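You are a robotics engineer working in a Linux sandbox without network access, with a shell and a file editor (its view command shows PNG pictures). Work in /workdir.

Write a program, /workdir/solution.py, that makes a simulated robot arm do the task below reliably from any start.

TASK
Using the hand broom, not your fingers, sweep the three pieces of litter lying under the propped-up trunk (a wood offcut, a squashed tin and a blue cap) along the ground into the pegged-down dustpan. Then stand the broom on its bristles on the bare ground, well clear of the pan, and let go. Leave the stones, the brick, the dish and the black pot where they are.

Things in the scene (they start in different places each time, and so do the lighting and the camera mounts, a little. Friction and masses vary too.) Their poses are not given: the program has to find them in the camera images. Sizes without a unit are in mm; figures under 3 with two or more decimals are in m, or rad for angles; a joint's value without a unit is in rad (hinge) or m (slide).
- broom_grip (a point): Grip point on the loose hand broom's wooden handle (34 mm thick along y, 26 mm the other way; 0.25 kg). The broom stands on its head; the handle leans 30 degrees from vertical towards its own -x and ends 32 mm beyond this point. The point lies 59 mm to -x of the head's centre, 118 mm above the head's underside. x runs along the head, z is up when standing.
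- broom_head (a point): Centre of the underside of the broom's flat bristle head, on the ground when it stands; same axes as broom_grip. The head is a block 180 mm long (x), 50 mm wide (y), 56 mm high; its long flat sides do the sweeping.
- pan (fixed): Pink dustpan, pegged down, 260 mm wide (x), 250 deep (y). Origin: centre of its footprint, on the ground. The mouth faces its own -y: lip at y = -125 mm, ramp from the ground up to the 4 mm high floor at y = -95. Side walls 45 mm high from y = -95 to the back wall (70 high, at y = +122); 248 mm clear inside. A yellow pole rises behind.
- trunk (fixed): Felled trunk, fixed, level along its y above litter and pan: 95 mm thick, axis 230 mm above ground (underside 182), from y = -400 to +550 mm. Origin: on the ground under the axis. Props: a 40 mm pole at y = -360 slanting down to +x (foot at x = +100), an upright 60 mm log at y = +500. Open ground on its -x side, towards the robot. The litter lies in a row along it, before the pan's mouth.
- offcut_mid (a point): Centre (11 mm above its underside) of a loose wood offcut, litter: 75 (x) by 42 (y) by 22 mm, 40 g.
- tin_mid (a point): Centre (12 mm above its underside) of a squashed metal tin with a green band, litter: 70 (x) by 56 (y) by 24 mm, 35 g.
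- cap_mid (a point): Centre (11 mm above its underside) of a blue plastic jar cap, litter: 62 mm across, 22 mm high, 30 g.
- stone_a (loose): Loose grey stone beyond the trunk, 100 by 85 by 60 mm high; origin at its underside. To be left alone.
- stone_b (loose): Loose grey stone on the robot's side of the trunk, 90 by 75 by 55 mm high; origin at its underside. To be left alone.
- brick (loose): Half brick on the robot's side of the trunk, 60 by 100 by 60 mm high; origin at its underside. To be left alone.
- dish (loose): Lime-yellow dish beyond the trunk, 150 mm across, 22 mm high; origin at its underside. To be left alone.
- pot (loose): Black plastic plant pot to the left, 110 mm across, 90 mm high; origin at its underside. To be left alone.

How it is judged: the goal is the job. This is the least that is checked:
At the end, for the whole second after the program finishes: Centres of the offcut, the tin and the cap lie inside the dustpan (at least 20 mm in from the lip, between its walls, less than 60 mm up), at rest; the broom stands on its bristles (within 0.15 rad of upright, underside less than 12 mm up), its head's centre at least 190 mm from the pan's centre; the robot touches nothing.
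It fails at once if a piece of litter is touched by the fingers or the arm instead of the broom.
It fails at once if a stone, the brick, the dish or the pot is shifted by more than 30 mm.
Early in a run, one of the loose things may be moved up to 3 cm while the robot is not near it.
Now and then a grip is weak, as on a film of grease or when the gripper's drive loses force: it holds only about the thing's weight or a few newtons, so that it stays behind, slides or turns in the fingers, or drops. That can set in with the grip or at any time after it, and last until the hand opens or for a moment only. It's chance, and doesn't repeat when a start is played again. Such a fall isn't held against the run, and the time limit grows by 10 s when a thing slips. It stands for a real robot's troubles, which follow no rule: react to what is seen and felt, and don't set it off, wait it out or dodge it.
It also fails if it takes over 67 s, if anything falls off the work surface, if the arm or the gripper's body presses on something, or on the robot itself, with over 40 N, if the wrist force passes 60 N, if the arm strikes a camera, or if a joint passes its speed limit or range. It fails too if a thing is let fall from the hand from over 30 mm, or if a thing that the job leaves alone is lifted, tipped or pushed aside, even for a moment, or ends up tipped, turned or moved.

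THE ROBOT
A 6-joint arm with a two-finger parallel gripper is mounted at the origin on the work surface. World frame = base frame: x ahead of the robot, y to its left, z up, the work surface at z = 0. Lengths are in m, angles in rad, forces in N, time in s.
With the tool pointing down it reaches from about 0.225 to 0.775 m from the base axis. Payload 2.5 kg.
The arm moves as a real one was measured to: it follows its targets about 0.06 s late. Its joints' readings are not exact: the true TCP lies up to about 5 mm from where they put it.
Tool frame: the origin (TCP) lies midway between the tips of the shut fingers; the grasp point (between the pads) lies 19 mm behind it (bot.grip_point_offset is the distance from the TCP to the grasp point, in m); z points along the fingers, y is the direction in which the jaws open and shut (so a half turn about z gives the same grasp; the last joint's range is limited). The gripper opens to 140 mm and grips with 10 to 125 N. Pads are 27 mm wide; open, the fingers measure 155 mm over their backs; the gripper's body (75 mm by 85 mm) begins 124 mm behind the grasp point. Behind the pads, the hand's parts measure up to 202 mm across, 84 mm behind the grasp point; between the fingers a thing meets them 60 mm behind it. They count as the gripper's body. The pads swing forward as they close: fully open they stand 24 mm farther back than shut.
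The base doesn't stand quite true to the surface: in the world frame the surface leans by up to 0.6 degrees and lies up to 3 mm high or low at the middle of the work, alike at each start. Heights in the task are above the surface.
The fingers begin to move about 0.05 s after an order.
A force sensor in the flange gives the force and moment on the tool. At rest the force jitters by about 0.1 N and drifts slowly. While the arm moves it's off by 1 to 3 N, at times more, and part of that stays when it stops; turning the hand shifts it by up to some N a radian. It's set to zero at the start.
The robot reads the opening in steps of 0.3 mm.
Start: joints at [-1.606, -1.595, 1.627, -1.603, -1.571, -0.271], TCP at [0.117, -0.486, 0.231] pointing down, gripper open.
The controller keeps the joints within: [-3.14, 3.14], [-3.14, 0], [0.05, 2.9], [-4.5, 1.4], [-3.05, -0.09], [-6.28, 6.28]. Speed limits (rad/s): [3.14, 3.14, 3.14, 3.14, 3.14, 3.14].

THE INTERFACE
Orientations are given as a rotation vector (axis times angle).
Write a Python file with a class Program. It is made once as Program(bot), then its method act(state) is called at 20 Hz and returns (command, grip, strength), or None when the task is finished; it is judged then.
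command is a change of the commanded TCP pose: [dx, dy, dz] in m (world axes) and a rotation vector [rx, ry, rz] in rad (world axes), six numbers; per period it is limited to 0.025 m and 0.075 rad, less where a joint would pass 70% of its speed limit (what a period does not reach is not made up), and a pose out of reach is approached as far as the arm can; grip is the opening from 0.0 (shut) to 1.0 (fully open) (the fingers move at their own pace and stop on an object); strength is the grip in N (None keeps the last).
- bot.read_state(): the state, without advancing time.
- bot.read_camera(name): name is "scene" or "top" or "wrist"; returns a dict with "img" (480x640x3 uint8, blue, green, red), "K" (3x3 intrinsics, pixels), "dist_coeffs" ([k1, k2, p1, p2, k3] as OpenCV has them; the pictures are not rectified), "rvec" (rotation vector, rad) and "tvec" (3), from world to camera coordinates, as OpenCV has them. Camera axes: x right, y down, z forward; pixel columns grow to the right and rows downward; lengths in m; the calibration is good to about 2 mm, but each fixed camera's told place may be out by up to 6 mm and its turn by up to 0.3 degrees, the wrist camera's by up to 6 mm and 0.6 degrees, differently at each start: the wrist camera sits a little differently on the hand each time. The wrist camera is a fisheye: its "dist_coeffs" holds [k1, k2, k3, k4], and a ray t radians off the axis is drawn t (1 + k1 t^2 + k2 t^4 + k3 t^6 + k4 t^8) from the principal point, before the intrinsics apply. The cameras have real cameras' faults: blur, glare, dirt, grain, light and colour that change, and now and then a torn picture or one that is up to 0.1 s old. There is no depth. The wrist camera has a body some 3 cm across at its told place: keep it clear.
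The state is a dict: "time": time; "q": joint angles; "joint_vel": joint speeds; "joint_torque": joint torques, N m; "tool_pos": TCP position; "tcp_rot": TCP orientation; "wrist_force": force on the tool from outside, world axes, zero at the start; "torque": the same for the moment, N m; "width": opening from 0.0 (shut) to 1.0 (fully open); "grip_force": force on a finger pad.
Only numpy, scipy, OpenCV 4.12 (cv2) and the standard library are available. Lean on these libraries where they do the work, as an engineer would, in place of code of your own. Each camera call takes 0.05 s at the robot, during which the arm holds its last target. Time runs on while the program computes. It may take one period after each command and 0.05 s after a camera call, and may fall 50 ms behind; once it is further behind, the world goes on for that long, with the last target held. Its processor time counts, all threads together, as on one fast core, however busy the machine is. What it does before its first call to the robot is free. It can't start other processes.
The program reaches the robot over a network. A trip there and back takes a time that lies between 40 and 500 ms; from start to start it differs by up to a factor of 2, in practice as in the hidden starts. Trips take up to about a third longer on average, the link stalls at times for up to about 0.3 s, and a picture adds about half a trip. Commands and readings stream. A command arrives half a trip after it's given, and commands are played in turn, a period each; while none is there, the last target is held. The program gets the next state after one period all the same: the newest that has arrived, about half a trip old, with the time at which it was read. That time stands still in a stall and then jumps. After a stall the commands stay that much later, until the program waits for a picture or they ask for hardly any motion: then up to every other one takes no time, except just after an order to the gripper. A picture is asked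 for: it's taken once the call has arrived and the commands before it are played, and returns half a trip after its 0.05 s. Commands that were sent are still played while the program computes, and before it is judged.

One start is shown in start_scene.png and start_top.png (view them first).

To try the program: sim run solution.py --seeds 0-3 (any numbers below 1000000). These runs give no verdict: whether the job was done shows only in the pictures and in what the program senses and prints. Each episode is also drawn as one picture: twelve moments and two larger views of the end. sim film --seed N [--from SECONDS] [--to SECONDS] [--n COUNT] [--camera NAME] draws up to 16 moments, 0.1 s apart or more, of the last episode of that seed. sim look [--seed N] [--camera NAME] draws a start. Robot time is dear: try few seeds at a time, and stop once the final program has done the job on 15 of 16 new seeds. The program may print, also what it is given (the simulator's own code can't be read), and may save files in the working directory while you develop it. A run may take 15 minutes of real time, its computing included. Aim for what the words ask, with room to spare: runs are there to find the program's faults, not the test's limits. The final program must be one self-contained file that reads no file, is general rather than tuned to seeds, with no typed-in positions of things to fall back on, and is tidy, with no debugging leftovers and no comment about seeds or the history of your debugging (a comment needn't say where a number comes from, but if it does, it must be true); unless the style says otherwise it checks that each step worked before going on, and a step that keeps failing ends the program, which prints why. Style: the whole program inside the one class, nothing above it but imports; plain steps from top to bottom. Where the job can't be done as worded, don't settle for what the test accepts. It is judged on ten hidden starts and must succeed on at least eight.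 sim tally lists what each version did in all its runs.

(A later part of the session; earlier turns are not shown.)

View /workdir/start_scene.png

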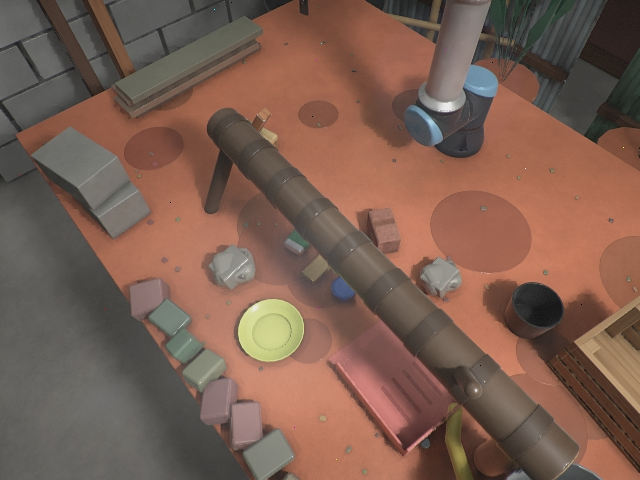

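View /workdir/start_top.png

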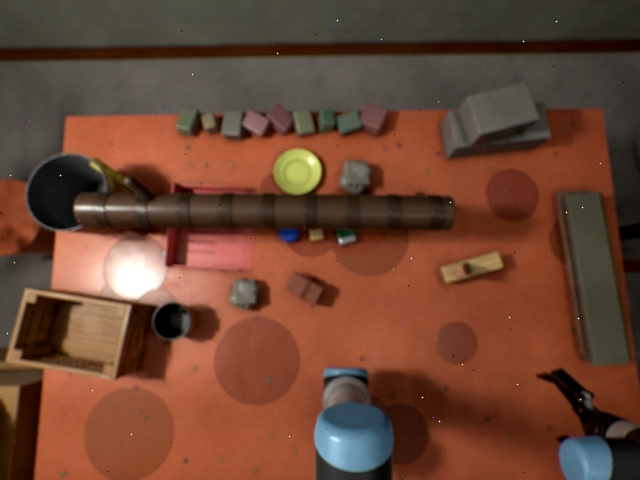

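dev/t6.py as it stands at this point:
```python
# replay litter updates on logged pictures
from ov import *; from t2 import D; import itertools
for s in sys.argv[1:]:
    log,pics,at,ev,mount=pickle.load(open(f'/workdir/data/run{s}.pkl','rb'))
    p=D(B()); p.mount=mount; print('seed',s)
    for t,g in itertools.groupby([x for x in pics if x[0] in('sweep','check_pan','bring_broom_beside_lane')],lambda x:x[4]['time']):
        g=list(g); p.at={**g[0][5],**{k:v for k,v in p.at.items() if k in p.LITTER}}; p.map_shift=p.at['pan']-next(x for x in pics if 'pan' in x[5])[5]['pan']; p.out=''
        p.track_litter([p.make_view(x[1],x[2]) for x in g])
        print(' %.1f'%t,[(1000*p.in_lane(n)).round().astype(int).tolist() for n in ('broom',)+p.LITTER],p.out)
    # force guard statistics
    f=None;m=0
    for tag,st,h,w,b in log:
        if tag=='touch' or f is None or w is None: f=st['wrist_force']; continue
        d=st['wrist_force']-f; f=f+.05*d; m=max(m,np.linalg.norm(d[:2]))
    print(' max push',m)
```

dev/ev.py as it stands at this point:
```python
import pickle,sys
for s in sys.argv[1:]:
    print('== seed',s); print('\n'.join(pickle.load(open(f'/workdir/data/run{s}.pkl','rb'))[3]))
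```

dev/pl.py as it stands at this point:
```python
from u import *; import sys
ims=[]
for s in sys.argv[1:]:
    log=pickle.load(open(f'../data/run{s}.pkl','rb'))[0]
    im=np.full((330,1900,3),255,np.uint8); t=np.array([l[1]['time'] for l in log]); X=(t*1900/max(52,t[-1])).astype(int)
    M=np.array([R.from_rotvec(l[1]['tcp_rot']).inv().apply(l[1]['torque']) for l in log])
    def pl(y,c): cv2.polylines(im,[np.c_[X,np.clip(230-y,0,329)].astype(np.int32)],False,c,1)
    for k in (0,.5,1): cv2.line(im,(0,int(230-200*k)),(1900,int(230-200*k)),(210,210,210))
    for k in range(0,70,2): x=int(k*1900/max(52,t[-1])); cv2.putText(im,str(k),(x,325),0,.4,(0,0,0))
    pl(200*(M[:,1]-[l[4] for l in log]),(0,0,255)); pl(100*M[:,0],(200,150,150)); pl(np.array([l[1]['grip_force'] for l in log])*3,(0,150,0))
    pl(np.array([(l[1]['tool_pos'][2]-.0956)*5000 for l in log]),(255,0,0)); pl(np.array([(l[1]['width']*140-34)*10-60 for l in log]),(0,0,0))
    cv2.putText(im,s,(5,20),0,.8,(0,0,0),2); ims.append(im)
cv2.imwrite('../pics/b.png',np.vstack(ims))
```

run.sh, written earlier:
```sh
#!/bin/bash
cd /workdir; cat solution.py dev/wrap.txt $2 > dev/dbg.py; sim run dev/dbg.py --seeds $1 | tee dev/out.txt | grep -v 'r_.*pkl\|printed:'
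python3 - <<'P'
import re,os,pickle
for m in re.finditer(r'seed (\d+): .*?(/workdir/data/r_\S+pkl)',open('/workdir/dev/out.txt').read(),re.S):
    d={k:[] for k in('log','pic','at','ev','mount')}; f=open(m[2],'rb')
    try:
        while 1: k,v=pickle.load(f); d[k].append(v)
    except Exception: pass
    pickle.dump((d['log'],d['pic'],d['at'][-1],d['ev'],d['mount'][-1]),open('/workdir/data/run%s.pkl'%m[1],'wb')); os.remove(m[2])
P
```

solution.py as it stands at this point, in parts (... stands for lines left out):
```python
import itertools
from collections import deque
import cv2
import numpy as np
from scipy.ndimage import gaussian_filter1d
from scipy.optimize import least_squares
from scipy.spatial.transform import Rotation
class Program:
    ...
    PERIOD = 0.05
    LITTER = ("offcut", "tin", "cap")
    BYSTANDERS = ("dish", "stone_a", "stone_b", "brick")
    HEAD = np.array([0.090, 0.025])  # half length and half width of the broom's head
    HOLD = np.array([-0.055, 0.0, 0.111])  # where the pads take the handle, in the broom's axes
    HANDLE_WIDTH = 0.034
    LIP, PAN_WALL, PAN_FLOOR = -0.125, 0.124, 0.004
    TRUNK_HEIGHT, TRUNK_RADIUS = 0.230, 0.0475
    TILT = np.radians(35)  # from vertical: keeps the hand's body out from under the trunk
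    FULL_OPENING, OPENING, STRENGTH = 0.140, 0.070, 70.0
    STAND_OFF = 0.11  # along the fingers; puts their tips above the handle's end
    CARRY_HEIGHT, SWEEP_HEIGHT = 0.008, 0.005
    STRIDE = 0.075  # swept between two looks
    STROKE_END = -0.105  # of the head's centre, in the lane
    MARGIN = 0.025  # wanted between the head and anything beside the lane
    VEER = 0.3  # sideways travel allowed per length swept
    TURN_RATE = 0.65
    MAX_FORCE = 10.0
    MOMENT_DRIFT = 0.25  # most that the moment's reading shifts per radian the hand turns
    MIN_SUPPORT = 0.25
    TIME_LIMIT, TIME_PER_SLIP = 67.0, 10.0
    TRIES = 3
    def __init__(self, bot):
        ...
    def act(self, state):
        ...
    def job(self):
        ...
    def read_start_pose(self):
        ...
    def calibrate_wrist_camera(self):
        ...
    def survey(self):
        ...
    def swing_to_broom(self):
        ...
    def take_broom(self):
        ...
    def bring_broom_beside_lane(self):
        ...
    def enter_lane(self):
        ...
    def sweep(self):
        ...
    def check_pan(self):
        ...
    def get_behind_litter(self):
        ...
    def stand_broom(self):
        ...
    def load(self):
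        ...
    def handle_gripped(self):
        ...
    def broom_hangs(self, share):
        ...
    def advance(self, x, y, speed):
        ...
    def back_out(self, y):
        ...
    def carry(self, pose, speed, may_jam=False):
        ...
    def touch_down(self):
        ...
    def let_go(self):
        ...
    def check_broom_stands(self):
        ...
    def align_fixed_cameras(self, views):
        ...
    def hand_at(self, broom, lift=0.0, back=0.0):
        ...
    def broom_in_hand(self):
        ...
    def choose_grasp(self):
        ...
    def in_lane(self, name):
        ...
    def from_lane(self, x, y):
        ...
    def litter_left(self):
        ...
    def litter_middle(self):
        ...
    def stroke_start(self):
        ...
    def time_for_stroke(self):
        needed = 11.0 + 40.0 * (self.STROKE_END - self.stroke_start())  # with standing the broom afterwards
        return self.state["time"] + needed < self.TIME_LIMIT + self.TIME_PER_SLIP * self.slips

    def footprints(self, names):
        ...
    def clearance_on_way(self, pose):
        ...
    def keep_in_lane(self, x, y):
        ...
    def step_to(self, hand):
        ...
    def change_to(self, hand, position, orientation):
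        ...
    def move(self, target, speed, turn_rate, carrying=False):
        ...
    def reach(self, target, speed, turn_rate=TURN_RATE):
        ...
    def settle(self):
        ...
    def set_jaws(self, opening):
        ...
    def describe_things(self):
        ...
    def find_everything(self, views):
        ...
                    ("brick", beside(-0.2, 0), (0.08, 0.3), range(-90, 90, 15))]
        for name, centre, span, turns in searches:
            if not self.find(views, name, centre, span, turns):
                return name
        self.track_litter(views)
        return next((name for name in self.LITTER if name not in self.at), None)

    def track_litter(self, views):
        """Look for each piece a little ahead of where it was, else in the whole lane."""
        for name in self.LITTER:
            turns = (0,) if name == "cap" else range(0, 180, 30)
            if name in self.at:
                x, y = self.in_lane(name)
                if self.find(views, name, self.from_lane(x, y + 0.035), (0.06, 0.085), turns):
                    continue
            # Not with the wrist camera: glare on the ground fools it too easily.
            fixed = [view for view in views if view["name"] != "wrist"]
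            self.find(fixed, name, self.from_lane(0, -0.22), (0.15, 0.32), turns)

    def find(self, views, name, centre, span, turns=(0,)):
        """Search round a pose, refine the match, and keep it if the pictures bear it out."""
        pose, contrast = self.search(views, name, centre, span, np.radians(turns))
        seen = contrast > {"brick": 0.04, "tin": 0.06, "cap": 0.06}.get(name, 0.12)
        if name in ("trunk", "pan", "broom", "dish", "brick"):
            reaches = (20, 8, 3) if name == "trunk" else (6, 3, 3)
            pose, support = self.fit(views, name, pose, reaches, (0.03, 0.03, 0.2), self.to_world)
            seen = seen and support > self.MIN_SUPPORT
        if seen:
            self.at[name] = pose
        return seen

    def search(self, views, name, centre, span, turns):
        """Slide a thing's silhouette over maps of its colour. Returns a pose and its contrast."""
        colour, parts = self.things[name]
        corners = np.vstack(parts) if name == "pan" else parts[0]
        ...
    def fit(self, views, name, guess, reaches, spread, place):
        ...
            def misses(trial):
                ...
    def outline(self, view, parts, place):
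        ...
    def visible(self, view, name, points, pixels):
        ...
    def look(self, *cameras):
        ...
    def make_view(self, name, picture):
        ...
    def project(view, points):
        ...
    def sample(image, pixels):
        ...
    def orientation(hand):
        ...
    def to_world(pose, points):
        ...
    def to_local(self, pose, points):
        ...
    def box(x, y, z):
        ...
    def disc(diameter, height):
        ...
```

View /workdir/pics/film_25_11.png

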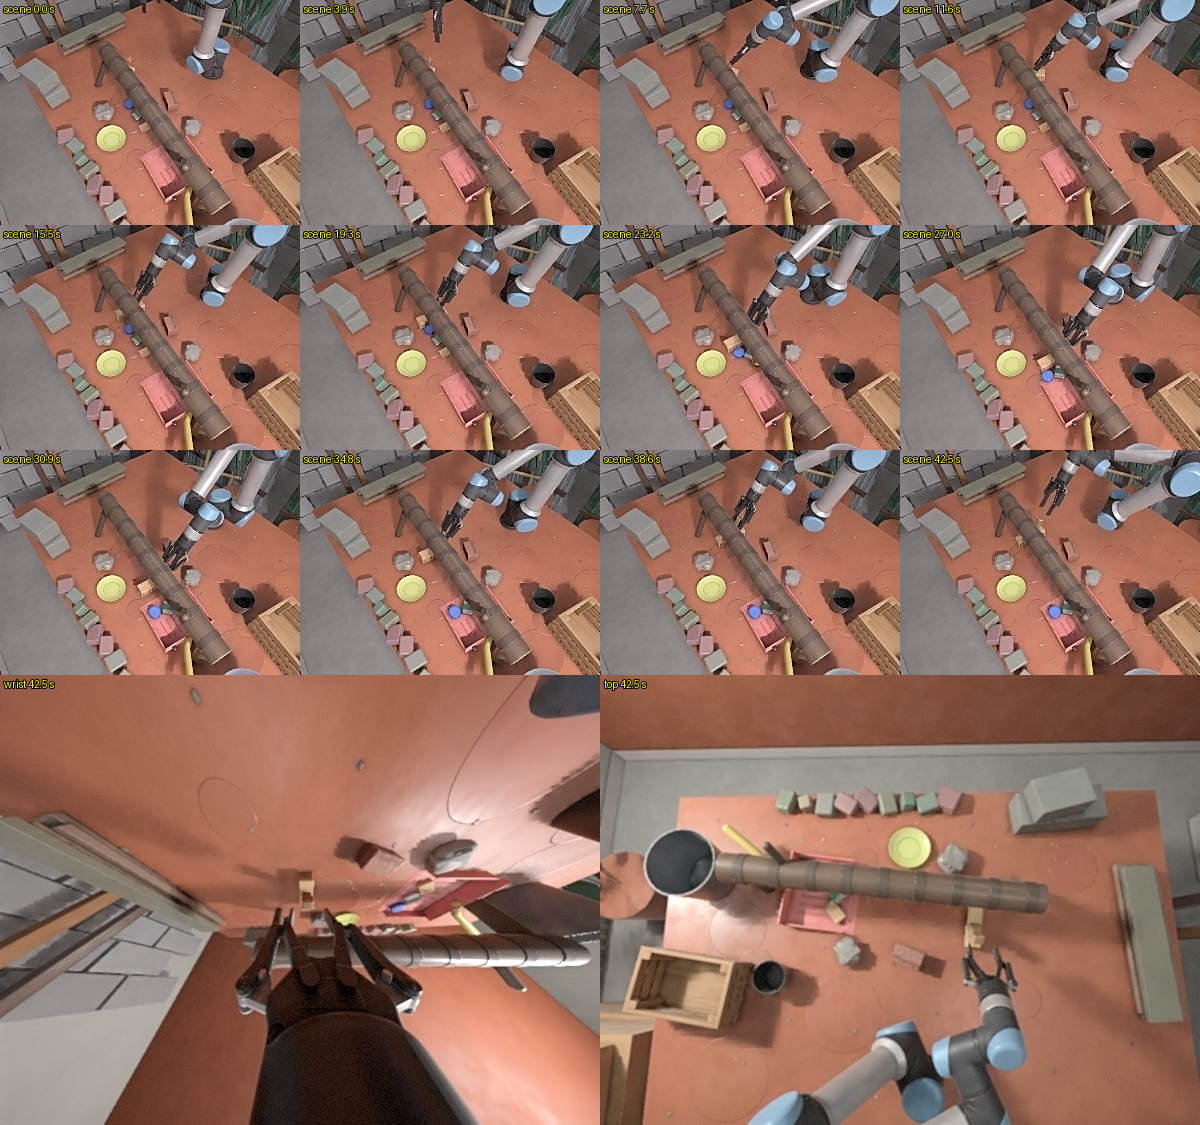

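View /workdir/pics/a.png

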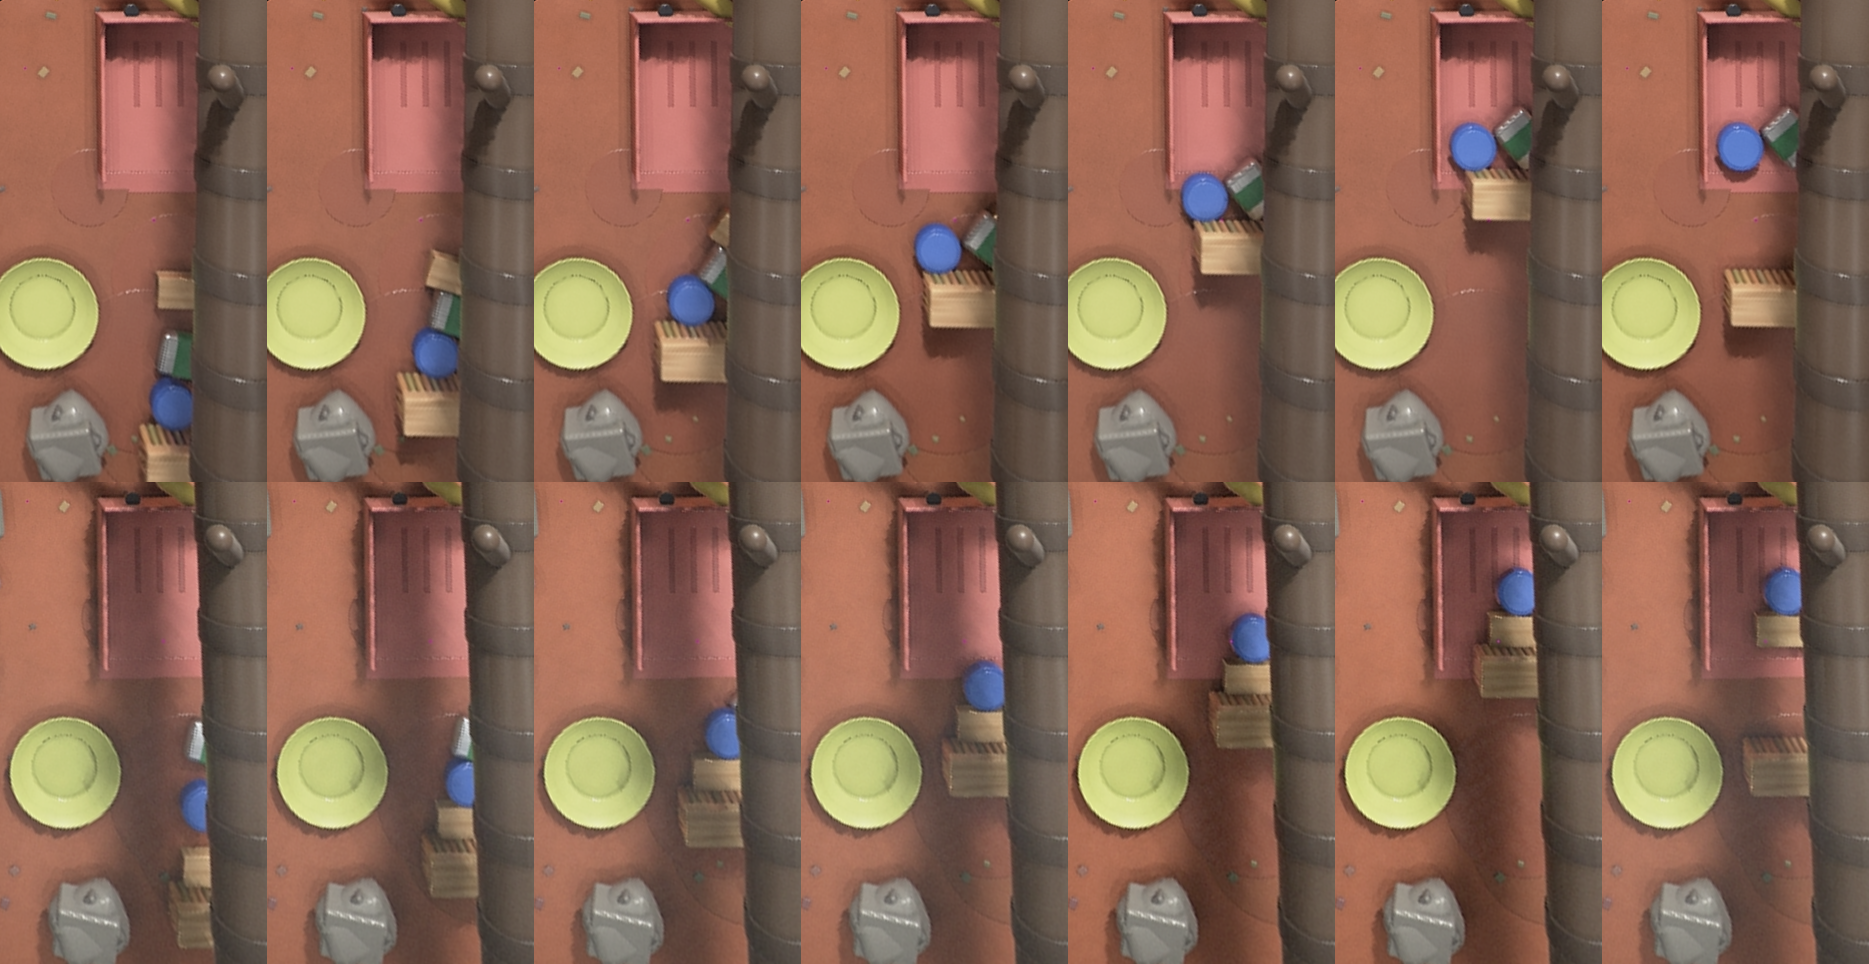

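```bash
cd /workdir/dev; which gcc cc g++ clang; cat > push.py <<'E'
"""Rough planar pushing model, only for comparing steering rules."""
import numpy as np, sys
from multiprocessing import Pool
N=500; dt=1e-3; K=1500.
HALF={0:(.0375,.021),1:(.035,.028),3:(.09,.025),4:(.003,.11),5:(.003,.11)}; RAD={2:.031,6:.075}
M=np.array([.04,.035,.03]); I=M*np.array([(.075**2+.042**2)/12,(.07**2+.056**2)/12,.031**2/2]); C=np.array([.034,.036,.025])
cor=lambda b:[(sx*HALF[b][0]+1j*sy*HALF[b][1],0.) for sx in(-1,1) for sy in(-1,1)]
SL=[]
for a,b in((0,1),(1,0),(0,3),(1,3),(0,6),(1,6),(0,4),(0,5),(1,4),(1,5)): SL+=[(a,p,r,b) for p,r in cor(a)]
for b in(0,1):
    SL+=[(3,s*.09+.025j,0.,b) for s in(-1,1)]+[(w,-.107j,.003,b) for w in(4,5)]
SL+=[(2,0j,.031,b) for b in(0,1,3,4,5,6)]
A=np.array([s[0] for s in SL]);P=np.array([s[1] for s in SL])[:,None];Rr=np.array([s[2]+RAD.get(s[3],0) for s in SL])[:,None];B=np.array([s[3] for s in SL])
H=np.array([HALF.get(b,(0,0)) for b in B]); IA=(A[None]==np.arange(3)[:,None])*1.; IB=(B[None]==np.arange(3)[:,None])*1.
def run(name):
    r=np.random.default_rng(0); U=lambda a,b,n=N:r.uniform(a,b,n)
    z=np.zeros((7,N),complex); th=np.zeros((7,N)); v=z.copy(); w=th.copy()
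    off=U(-.02,.02); y0=U(-.02,.015); order=np.argsort(r.random((3,N)),0)
    z[:3]=off+U(-.016,.016,(3,N))+1j*(y0-.405+.088*order+U(-.005,.005,(3,N))); th[:2]=U(-.3,.3,(2,N))
    z[4]=.127+.015j; z[5]=-.127+.015j; z[6]=off+U(.19,.21)+1j*(y0+U(-.27,-.235)); stone=off+U(.165,.2)+1j*(y0+U(-.46,-.425))
    mu=U(.3,.8); mug=U(.35,.8,(3,N)); s=np.zeros((len(A),N)); ang=np.exp(2j*np.pi*np.arange(24)/24)[:,None]
    def lim(y,margin,plate,sl):
        far=np.vstack([z[6]+.075*ang,stone+.057*ang,np.full((1,N),.124-.095j)])
        f=lambda p:(abs(p.real)-.09+sl*np.maximum(abs(p.imag-y)-plate,0)).min(0)
        hi=np.minimum(f(far),.06);lo=-np.minimum(f(np.full((1,N),-.124-.095j)),.07-off+sl*np.maximum(abs(y+.29)-.11,0)); m=np.minimum((hi-lo)/2,margin); return lo+m,hi-m
    pol=POL[name]; y=z[:3].imag.min(0)-.1; ys=np.linspace(y,-.105,7); L=lambda y:lim(y,*pol.get('lim',(.025,.0625,.3)))
    z[3]=np.clip((z[:3].real.min(0)+z[:3].real.max(0))/2,*L(y))+1j*y; hit=np.zeros(N,bool); jam=hit.copy(); worst=np.zeros(N)
    for k,y in enumerate(ys[1:]):
        seen=z[:3]+r.normal(0,.005,(3,N))+r.normal(0,.004,(3,N))*1j
        x,yaw=pol['f'](seen,z[3],th[3],k); ve=pol.get('veer',.0225)
        x=np.clip(np.clip(x,z[3].real-ve,z[3].real+ve),*L(y)); n=750
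        v[3]=(x+1j*y-z[3])/(n*dt); w[3]=(yaw-th[3])/(n*dt)
        for i in range(n):
            e=np.exp(1j*th); pa=P*e[A]; q=(z[A]+pa-z[B])*e[B].conj()
            dx,dy=abs(q.real)-H[:,:1],abs(q.imag)-H[:,1:]; o=np.maximum(dx,0)*np.sign(q.real)+1j*np.maximum(dy,0)*np.sign(q.imag); d=abs(o)
            nl=np.where(d>0,o/(d+1e-12),np.where(dx>dy,np.sign(q.real),1j*np.sign(q.imag))); pen=Rr-d-np.minimum(np.maximum(dx,dy),0)
            nn=nl*e[B]; ra=pa-nn*np.array([x[2] for x in SL])[:,None] if i==0 and k==0 else pa-nn*R0
            rb=z[A]+ra-z[B]; rel=(v[A]+1j*w[A]*ra-v[B]-1j*w[B]*rb)*nn.conj()
            fn=np.where(pen>0,np.maximum(K*np.minimum(pen,.004)-2*rel.real,0),0); s=np.clip(s-K*.7*rel.imag*dt,-mu*fn,mu*fn)
            f=(fn+1j*np.clip(s-1*rel.imag,-mu*fn,mu*fn))*nn
            V=v[:3]+(IA-IB)@f/M[:,None]*dt; W=w[:3]+(IA@(ra.conj()*f).imag-IB@(rb.conj()*f).imag)/I[:,None]*dt
            c=C[:,None]*.75; sp=np.sqrt(abs(V)**2+(c*W)**2)+1e-12; g=mug*9.81*dt/sp
            v[:3]=V*np.maximum(1-g,0); w[:3]=W*np.maximum(1-g*M[:,None]*c*c/I[:,None],0)
            z+=v*dt; th+=w*dt
            if i%10==0: hit|=(fn[B==6]>.05).any(0); jam|=fn[(B==4)|(B==5)|(A==4)|(A==5)].sum(0)>4
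    out=((z[:3].imag<-.1)|(abs(z[:3].real)>.124)).any(0); ex=abs(z[:3].real).max(0)
    return '%-14s dish %.3f jam %.3f out %.3f any %.3f  |x| pct50/80/95 %s'%(name,hit.mean(),jam.mean(),out.mean(),(hit|jam|out).mean(),(1000*np.percentile(ex,(50,80,95))).round())
R0=np.array([x[2] for x in SL])[:,None]
mid=lambda p:(p.real.min(0)+p.real.max(0))/2
srt=lambda p:np.take_along_axis(p,np.argsort(p.imag,0),0)
def herd(g,dead=0.,mx=.3):
    def f(p,b,t,k):
        m=mid(p); return m,np.clip(g*np.sign(m)*np.maximum(abs(m)-dead,0),-mx,mx)*(k<5)+(k==5)*t*.5
    return f
def trailer(g):
    def f(p,b,t,k):
        q=srt(p); touching=q[0].imag-b.imag<.085
        return np.where(touching,b.real+g*((q[1].real+q[2].real)/2-q[0].real),mid(p)),0*t
    return f
POL={'centre0':{'f':lambda p,b,t,k:(0*t,0*t)},'mid':{'f':lambda p,b,t,k:(mid(p),0*t)},
 'mid_loose':{'f':lambda p,b,t,k:(mid(p),0*t),'lim':(.018,.04,.5)},
 'herd5':{'f':herd(5)},'herd10':{'f':herd(10)},'trailer1':{'f':trailer(1)},'trailer_loose':{'f':trailer(1),'lim':(.018,.04,.5)},
 'hold':{'f':trailer(0)}}
if __name__=='__main__':
    with Pool(4) as p: print('\n'.join(p.map(run,sys.argv[1:] or list(POL),1)))
E
time OMP_NUM_THREADS=1 OPENBLAS_NUM_THREADS=1 python3 push.py
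```

```text
centre0        dish 0.000 jam 0.000 out 0.000 any 0.000  |x| pct50/80/95 [43. 79. 96.]
mid            dish 0.000 jam 0.000 out 0.000 any 0.000  |x| pct50/80/95 [37. 77. 93.]
mid_loose      dish 0.000 jam 0.002 out 0.000 any 0.002  |x| pct50/80/95 [37. 78. 92.]
herd5          dish 0.000 jam 0.000 out 0.000 any 0.000  |x| pct50/80/95 [36. 73. 90.]
herd10         dish 0.000 jam 0.000 out 0.000 any 0.000  |x| pct50/80/95 [36. 69. 85.]
trailer1       dish 0.000 jam 0.000 out 0.000 any 0.000  |x| pct50/80/95 [29. 72. 87.]
trailer_loose  dish 0.000 jam 0.000 out 0.000 any 0.000  |x| pct50/80/95 [28. 69. 85.]
hold           dish 0.000 jam 0.000 out 0.000 any 0.000  |x| pct50/80/95 [44. 77. 95.]
which: no gcc in (/usr/local/sbin:/usr/local/bin:/usr/sbin:/usr/bin:/sbin:/bin)
which: no cc in (/usr/local/sbin:/usr/local/bin:/usr/sbin:/usr/bin:/sbin:/bin)
which: no g++ in (/usr/local/sbin:/usr/local/bin:/usr/sbin:/usr/bin:/sbin:/bin)
which: no clang in (/usr/local/sbin:/usr/local/bin:/usr/sbin:/usr/bin:/sbin:/bin)

real	0m19.739s
user	1m9.081s
sys	0m8.175s
```

```bash
cd /workdir; python3 - <<'E'
s=open('solution.py').read()
def rep(a,b):
    global s
    assert s.count(a)==1,a
    s=s.replace(a,b)
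def span(a,b): return s[s.index(a):s.index(b)]
rep(span('    def track_litter(self','    def find(self'),'''    def track_litter(self, views):
        """Look for each piece where the broom can have pushed it; one not seen keeps its last pose."""
        fixed = [view for view in views if view["name"] != "wrist"]
        for name in self.LITTER:
            turns = np.radians((0,) if name == "cap" else range(0, 180, 30))
            matches = []
            if name in self.at:
                x, y = self.in_lane(name)
                back, front = y - 0.04, max(y, self.in_lane("broom")[1] + 0.05) + 0.12
                centre = self.from_lane(x, (back + front) / 2)
                matches.append(self.search(views, name, centre, (0.06, (front - back) / 2), turns))
            if len(fixed) == 2:  # between them they see the whole lane
                matches.append(self.search(fixed, name, self.from_lane(0, -0.22), (0.15, 0.32), turns))
            pose, contrast = max(matches, key=lambda match: match[1])
            if contrast > self.least_contrast(name):
                self.at[name] = pose

    @staticmethod
    def least_contrast(name):
        """The brick is nearly the ground's colour; nothing else in the lane is green or blue."""
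        return {"brick": 0.04, "tin": 0.06, "cap": 0.06}.get(name, 0.12)

''')
rep('{"brick": 0.04, "tin": 0.06, "cap": 0.06}.get(name, 0.12)\n        if name in','self.least_contrast(name)\n        if name in')
rep("11.0 + 40.0 *","12.0 + 45.0 *")
open('solution.py','w').write(s)
s=open('dev/wrap.txt').read()
s=s.replace("super().track_litter(v); s.say('B',(1000*s.in_lane('broom')).round().astype(int),s.acc)","s.out=''; super().track_litter(v); s.say(' '.join('%s %s'%(n[:3],(1000*s.in_lane(n)).round().astype(int)) for n in('broom',)+s.LITTER if n in s.at),s.out,getattr(s,'acc',''))")
s=s.replace("s.out+='%.2f'%r[1]","s.out+=' %.2f'%r[1]")
open('dev/wrap.txt','w').write(s)
E
cd dev; python3 t6.py 0; cd ..
cat > dev/inj1.txt <<'E'
# fault injection: first stroke stops short, and the first grasp is skewed by 25 degrees
_sw=Program.sweep
def _s(s):
    first=not hasattr(s,'did'); s.did=1
    s.STROKE_END=-0.20 if first else -0.105
    yield from _sw(s); s.STROKE_END=-0.105
Program.sweep=_s
_cg=Program.choose_grasp
def _c(s):
    g=_cg(s)
    if s.trail or s.slips: return g
    b=s.at['broom']; yaw=b[2]+np.radians(25); c=s.to_world(b,s.HOLD)-s.to_world((0,0,yaw),s.HOLD); return np.r_[c[:2],yaw]
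Program.choose_grasp=_c
E
dev/run.sh 7 dev/inj1.txt; python3 dev/ev.py 7; cd dev; python3 pl.py 7
```

```text
seed 0
 16.2 [[-126, -655], [-4, -252], [-12, -352], [-28, -436]]  offcut 0.36 tin 0.37 cap 0.39
 18.6 [[-90, -540], [-8, -252], [-12, -352], [-16, -428]]  offcut 0.39 offcut 0.39 tin 0.24 tin 0.24 cap 0.31 cap 0.32
 24.5 [[-51, -468], [-9, -249], [-13, -349], [-25, -411]]  offcut 0.41 tin 0.40 cap 0.36
 26.4 [[-31, -396], [-9, -229], [-9, -275], [-13, -338]]  offcut 0.42 tin 0.47 cap 0.45
 28.4 [[-17, -323], [-9, -149], [-1, -202], [-1, -270]]  offcut 0.37 tin 0.49 cap 0.52
 30.4 [[-13, -250], [-29, -81], [-9, -137], [7, -195]]  offcut 0.19 tin 0.46 cap 0.50
 32.3 [[-7, -178], [-29, -81], [-17, -72], [19, -125]]  offcut 0.05 tin 0.40 cap 0.58
 34.6 [[9, -105], [-29, -81], [-9, -40], [55, -50]]  offcut 0.10 tin 0.51 cap 0.53
 40.7 [[-73, -541], [-44, -24], [-8, -60], [56, -52]]  offcut 0.45 offcut 0.56 tin 0.16 tin 0.22 cap 0.43 cap 0.57
 max push 3.8681114014228877
seed 7: ran (46.72 s, 0.71 s of it while the program computed)
  peaks (forces smoothed over 0.04 s; joint_speed as a share of its limit): {'wrist_N': 16.52, 'joint_speed': 0.48}
    Sweeping again for: offcut, tin, cap
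    Done: the litter is in the pan and the broom stands clear of it.
    final {'offcut': [72.0, -72.0], 'tin': [80.0, -24.0], 'cap': [24.0, -45.0], 'broom': [-65.0, -532.0]}
seed 7 drawn, picture: /workdir/pics/film_26_7.png
1 run
== seed 7
0.0 bro [-134 -729] off [   4 -428] tin [  16 -248] cap [  -4 -336]  0.56 0.45 0.50  pan [0 0]  0.42/0.64 broom [-134 -729]  0.58/0.95 dish [ 184 -267]  0.82/1.00 stone_a [ 161 -468]  0.58 stone_b [-194  -91]  0.65 brick [-195 -257]  0.23/0.67
3.9 > take_broom
5.6 broom top True  0.57/0.91 [ 11.8 -13.3] -0.1
5.6   fine  0.57/0.91/0.98 [ 18.6 -10.2] skew 25
9.7 weight 0.62 mount [ 0.6  2.4 -4. ]
9.7 > bring_broom_beside_lane
9.7 bro [-121 -741] off [   8 -432] tin [  16 -248] cap [ -12 -344]  0.60 0.47 0.62 
12.2 bro [ -90 -532] off [   0 -428] tin [   8 -248] cap [  -4 -336]  0.52 0.55 0.46 0.45 0.49 0.50  dish [ 184 -267]  0.82/1.00 stone_a [ 161 -468]  0.59 stone_b [-194  -91]  0.65 brick [-195 -257]  0.24/0.67
12.2 shift [0. 0. 0.] /0.38
12.2 > enter_lane
16.4 level -0.9
17.1 > sweep
17.1 bro [ -63 -532] off [  16 -432] tin [  28 -244] cap [  -4 -336]  0.57 0.45 0.61 
18.8 bro [ -43 -466] off [  16 -436] tin [  24 -248] cap [  -4 -336]  0.42 0.45 0.63 
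20.4 bro [ -23 -399] off [  12 -361] tin [  24 -244] cap [   4 -300]  0.43 0.42 0.60 
22.2 bro [  -6 -333] off [  44 -298] tin [  36 -212] cap [  -4 -255]  0.37 0.44 0.53 
23.8 bro [  -6 -266] off [  48 -233] tin [  40 -172] cap [   4 -200]  0.30 0.41 0.46 
25.4 bro [  -6 -200] off [  60 -168] tin [  68 -109] cap [  16 -135]  0.34 0.38 0.45 
25.4 > check_pan
26.9 bro [  -6 -266] off [  56 -164] tin [  52 -112] cap [   8 -139]  0.56 0.63 0.40 0.49 0.62 0.48 
26.9 > sweep
26.9 bro [  -6 -266] off [  64 -168] tin [  64 -108] cap [  12 -139]  0.55 0.40 0.57 
29.3 bro [  -6 -213] off [  60 -169] tin [  68 -112] cap [  12 -139]  0.37 0.37 0.51 
31.2 bro [   4 -159] off [  68 -131] tin [ 80 -70] cap [ 28 -92]  0.36 0.35 0.45 
33.2 bro [   9 -105] off [ 68 -77] tin [ 84 -23] cap [ 32 -41]  0.31 0.30 0.44 
33.2 > check_pan
36.0 bro [  -6 -266] off [ 72 -72] tin [ 80 -24] cap [ 24 -45]  0.47 0.57 0.36 0.48 0.56 0.42 
36.0 > stand_broom
42.4 level -0.9
42.4 > let_go
44.4 broom top True  0.57/0.73 [-8.8  1.2] -10.6
44.4   fine  0.57/0.73/0.93 [-1.8 -0.3] skew 0
```

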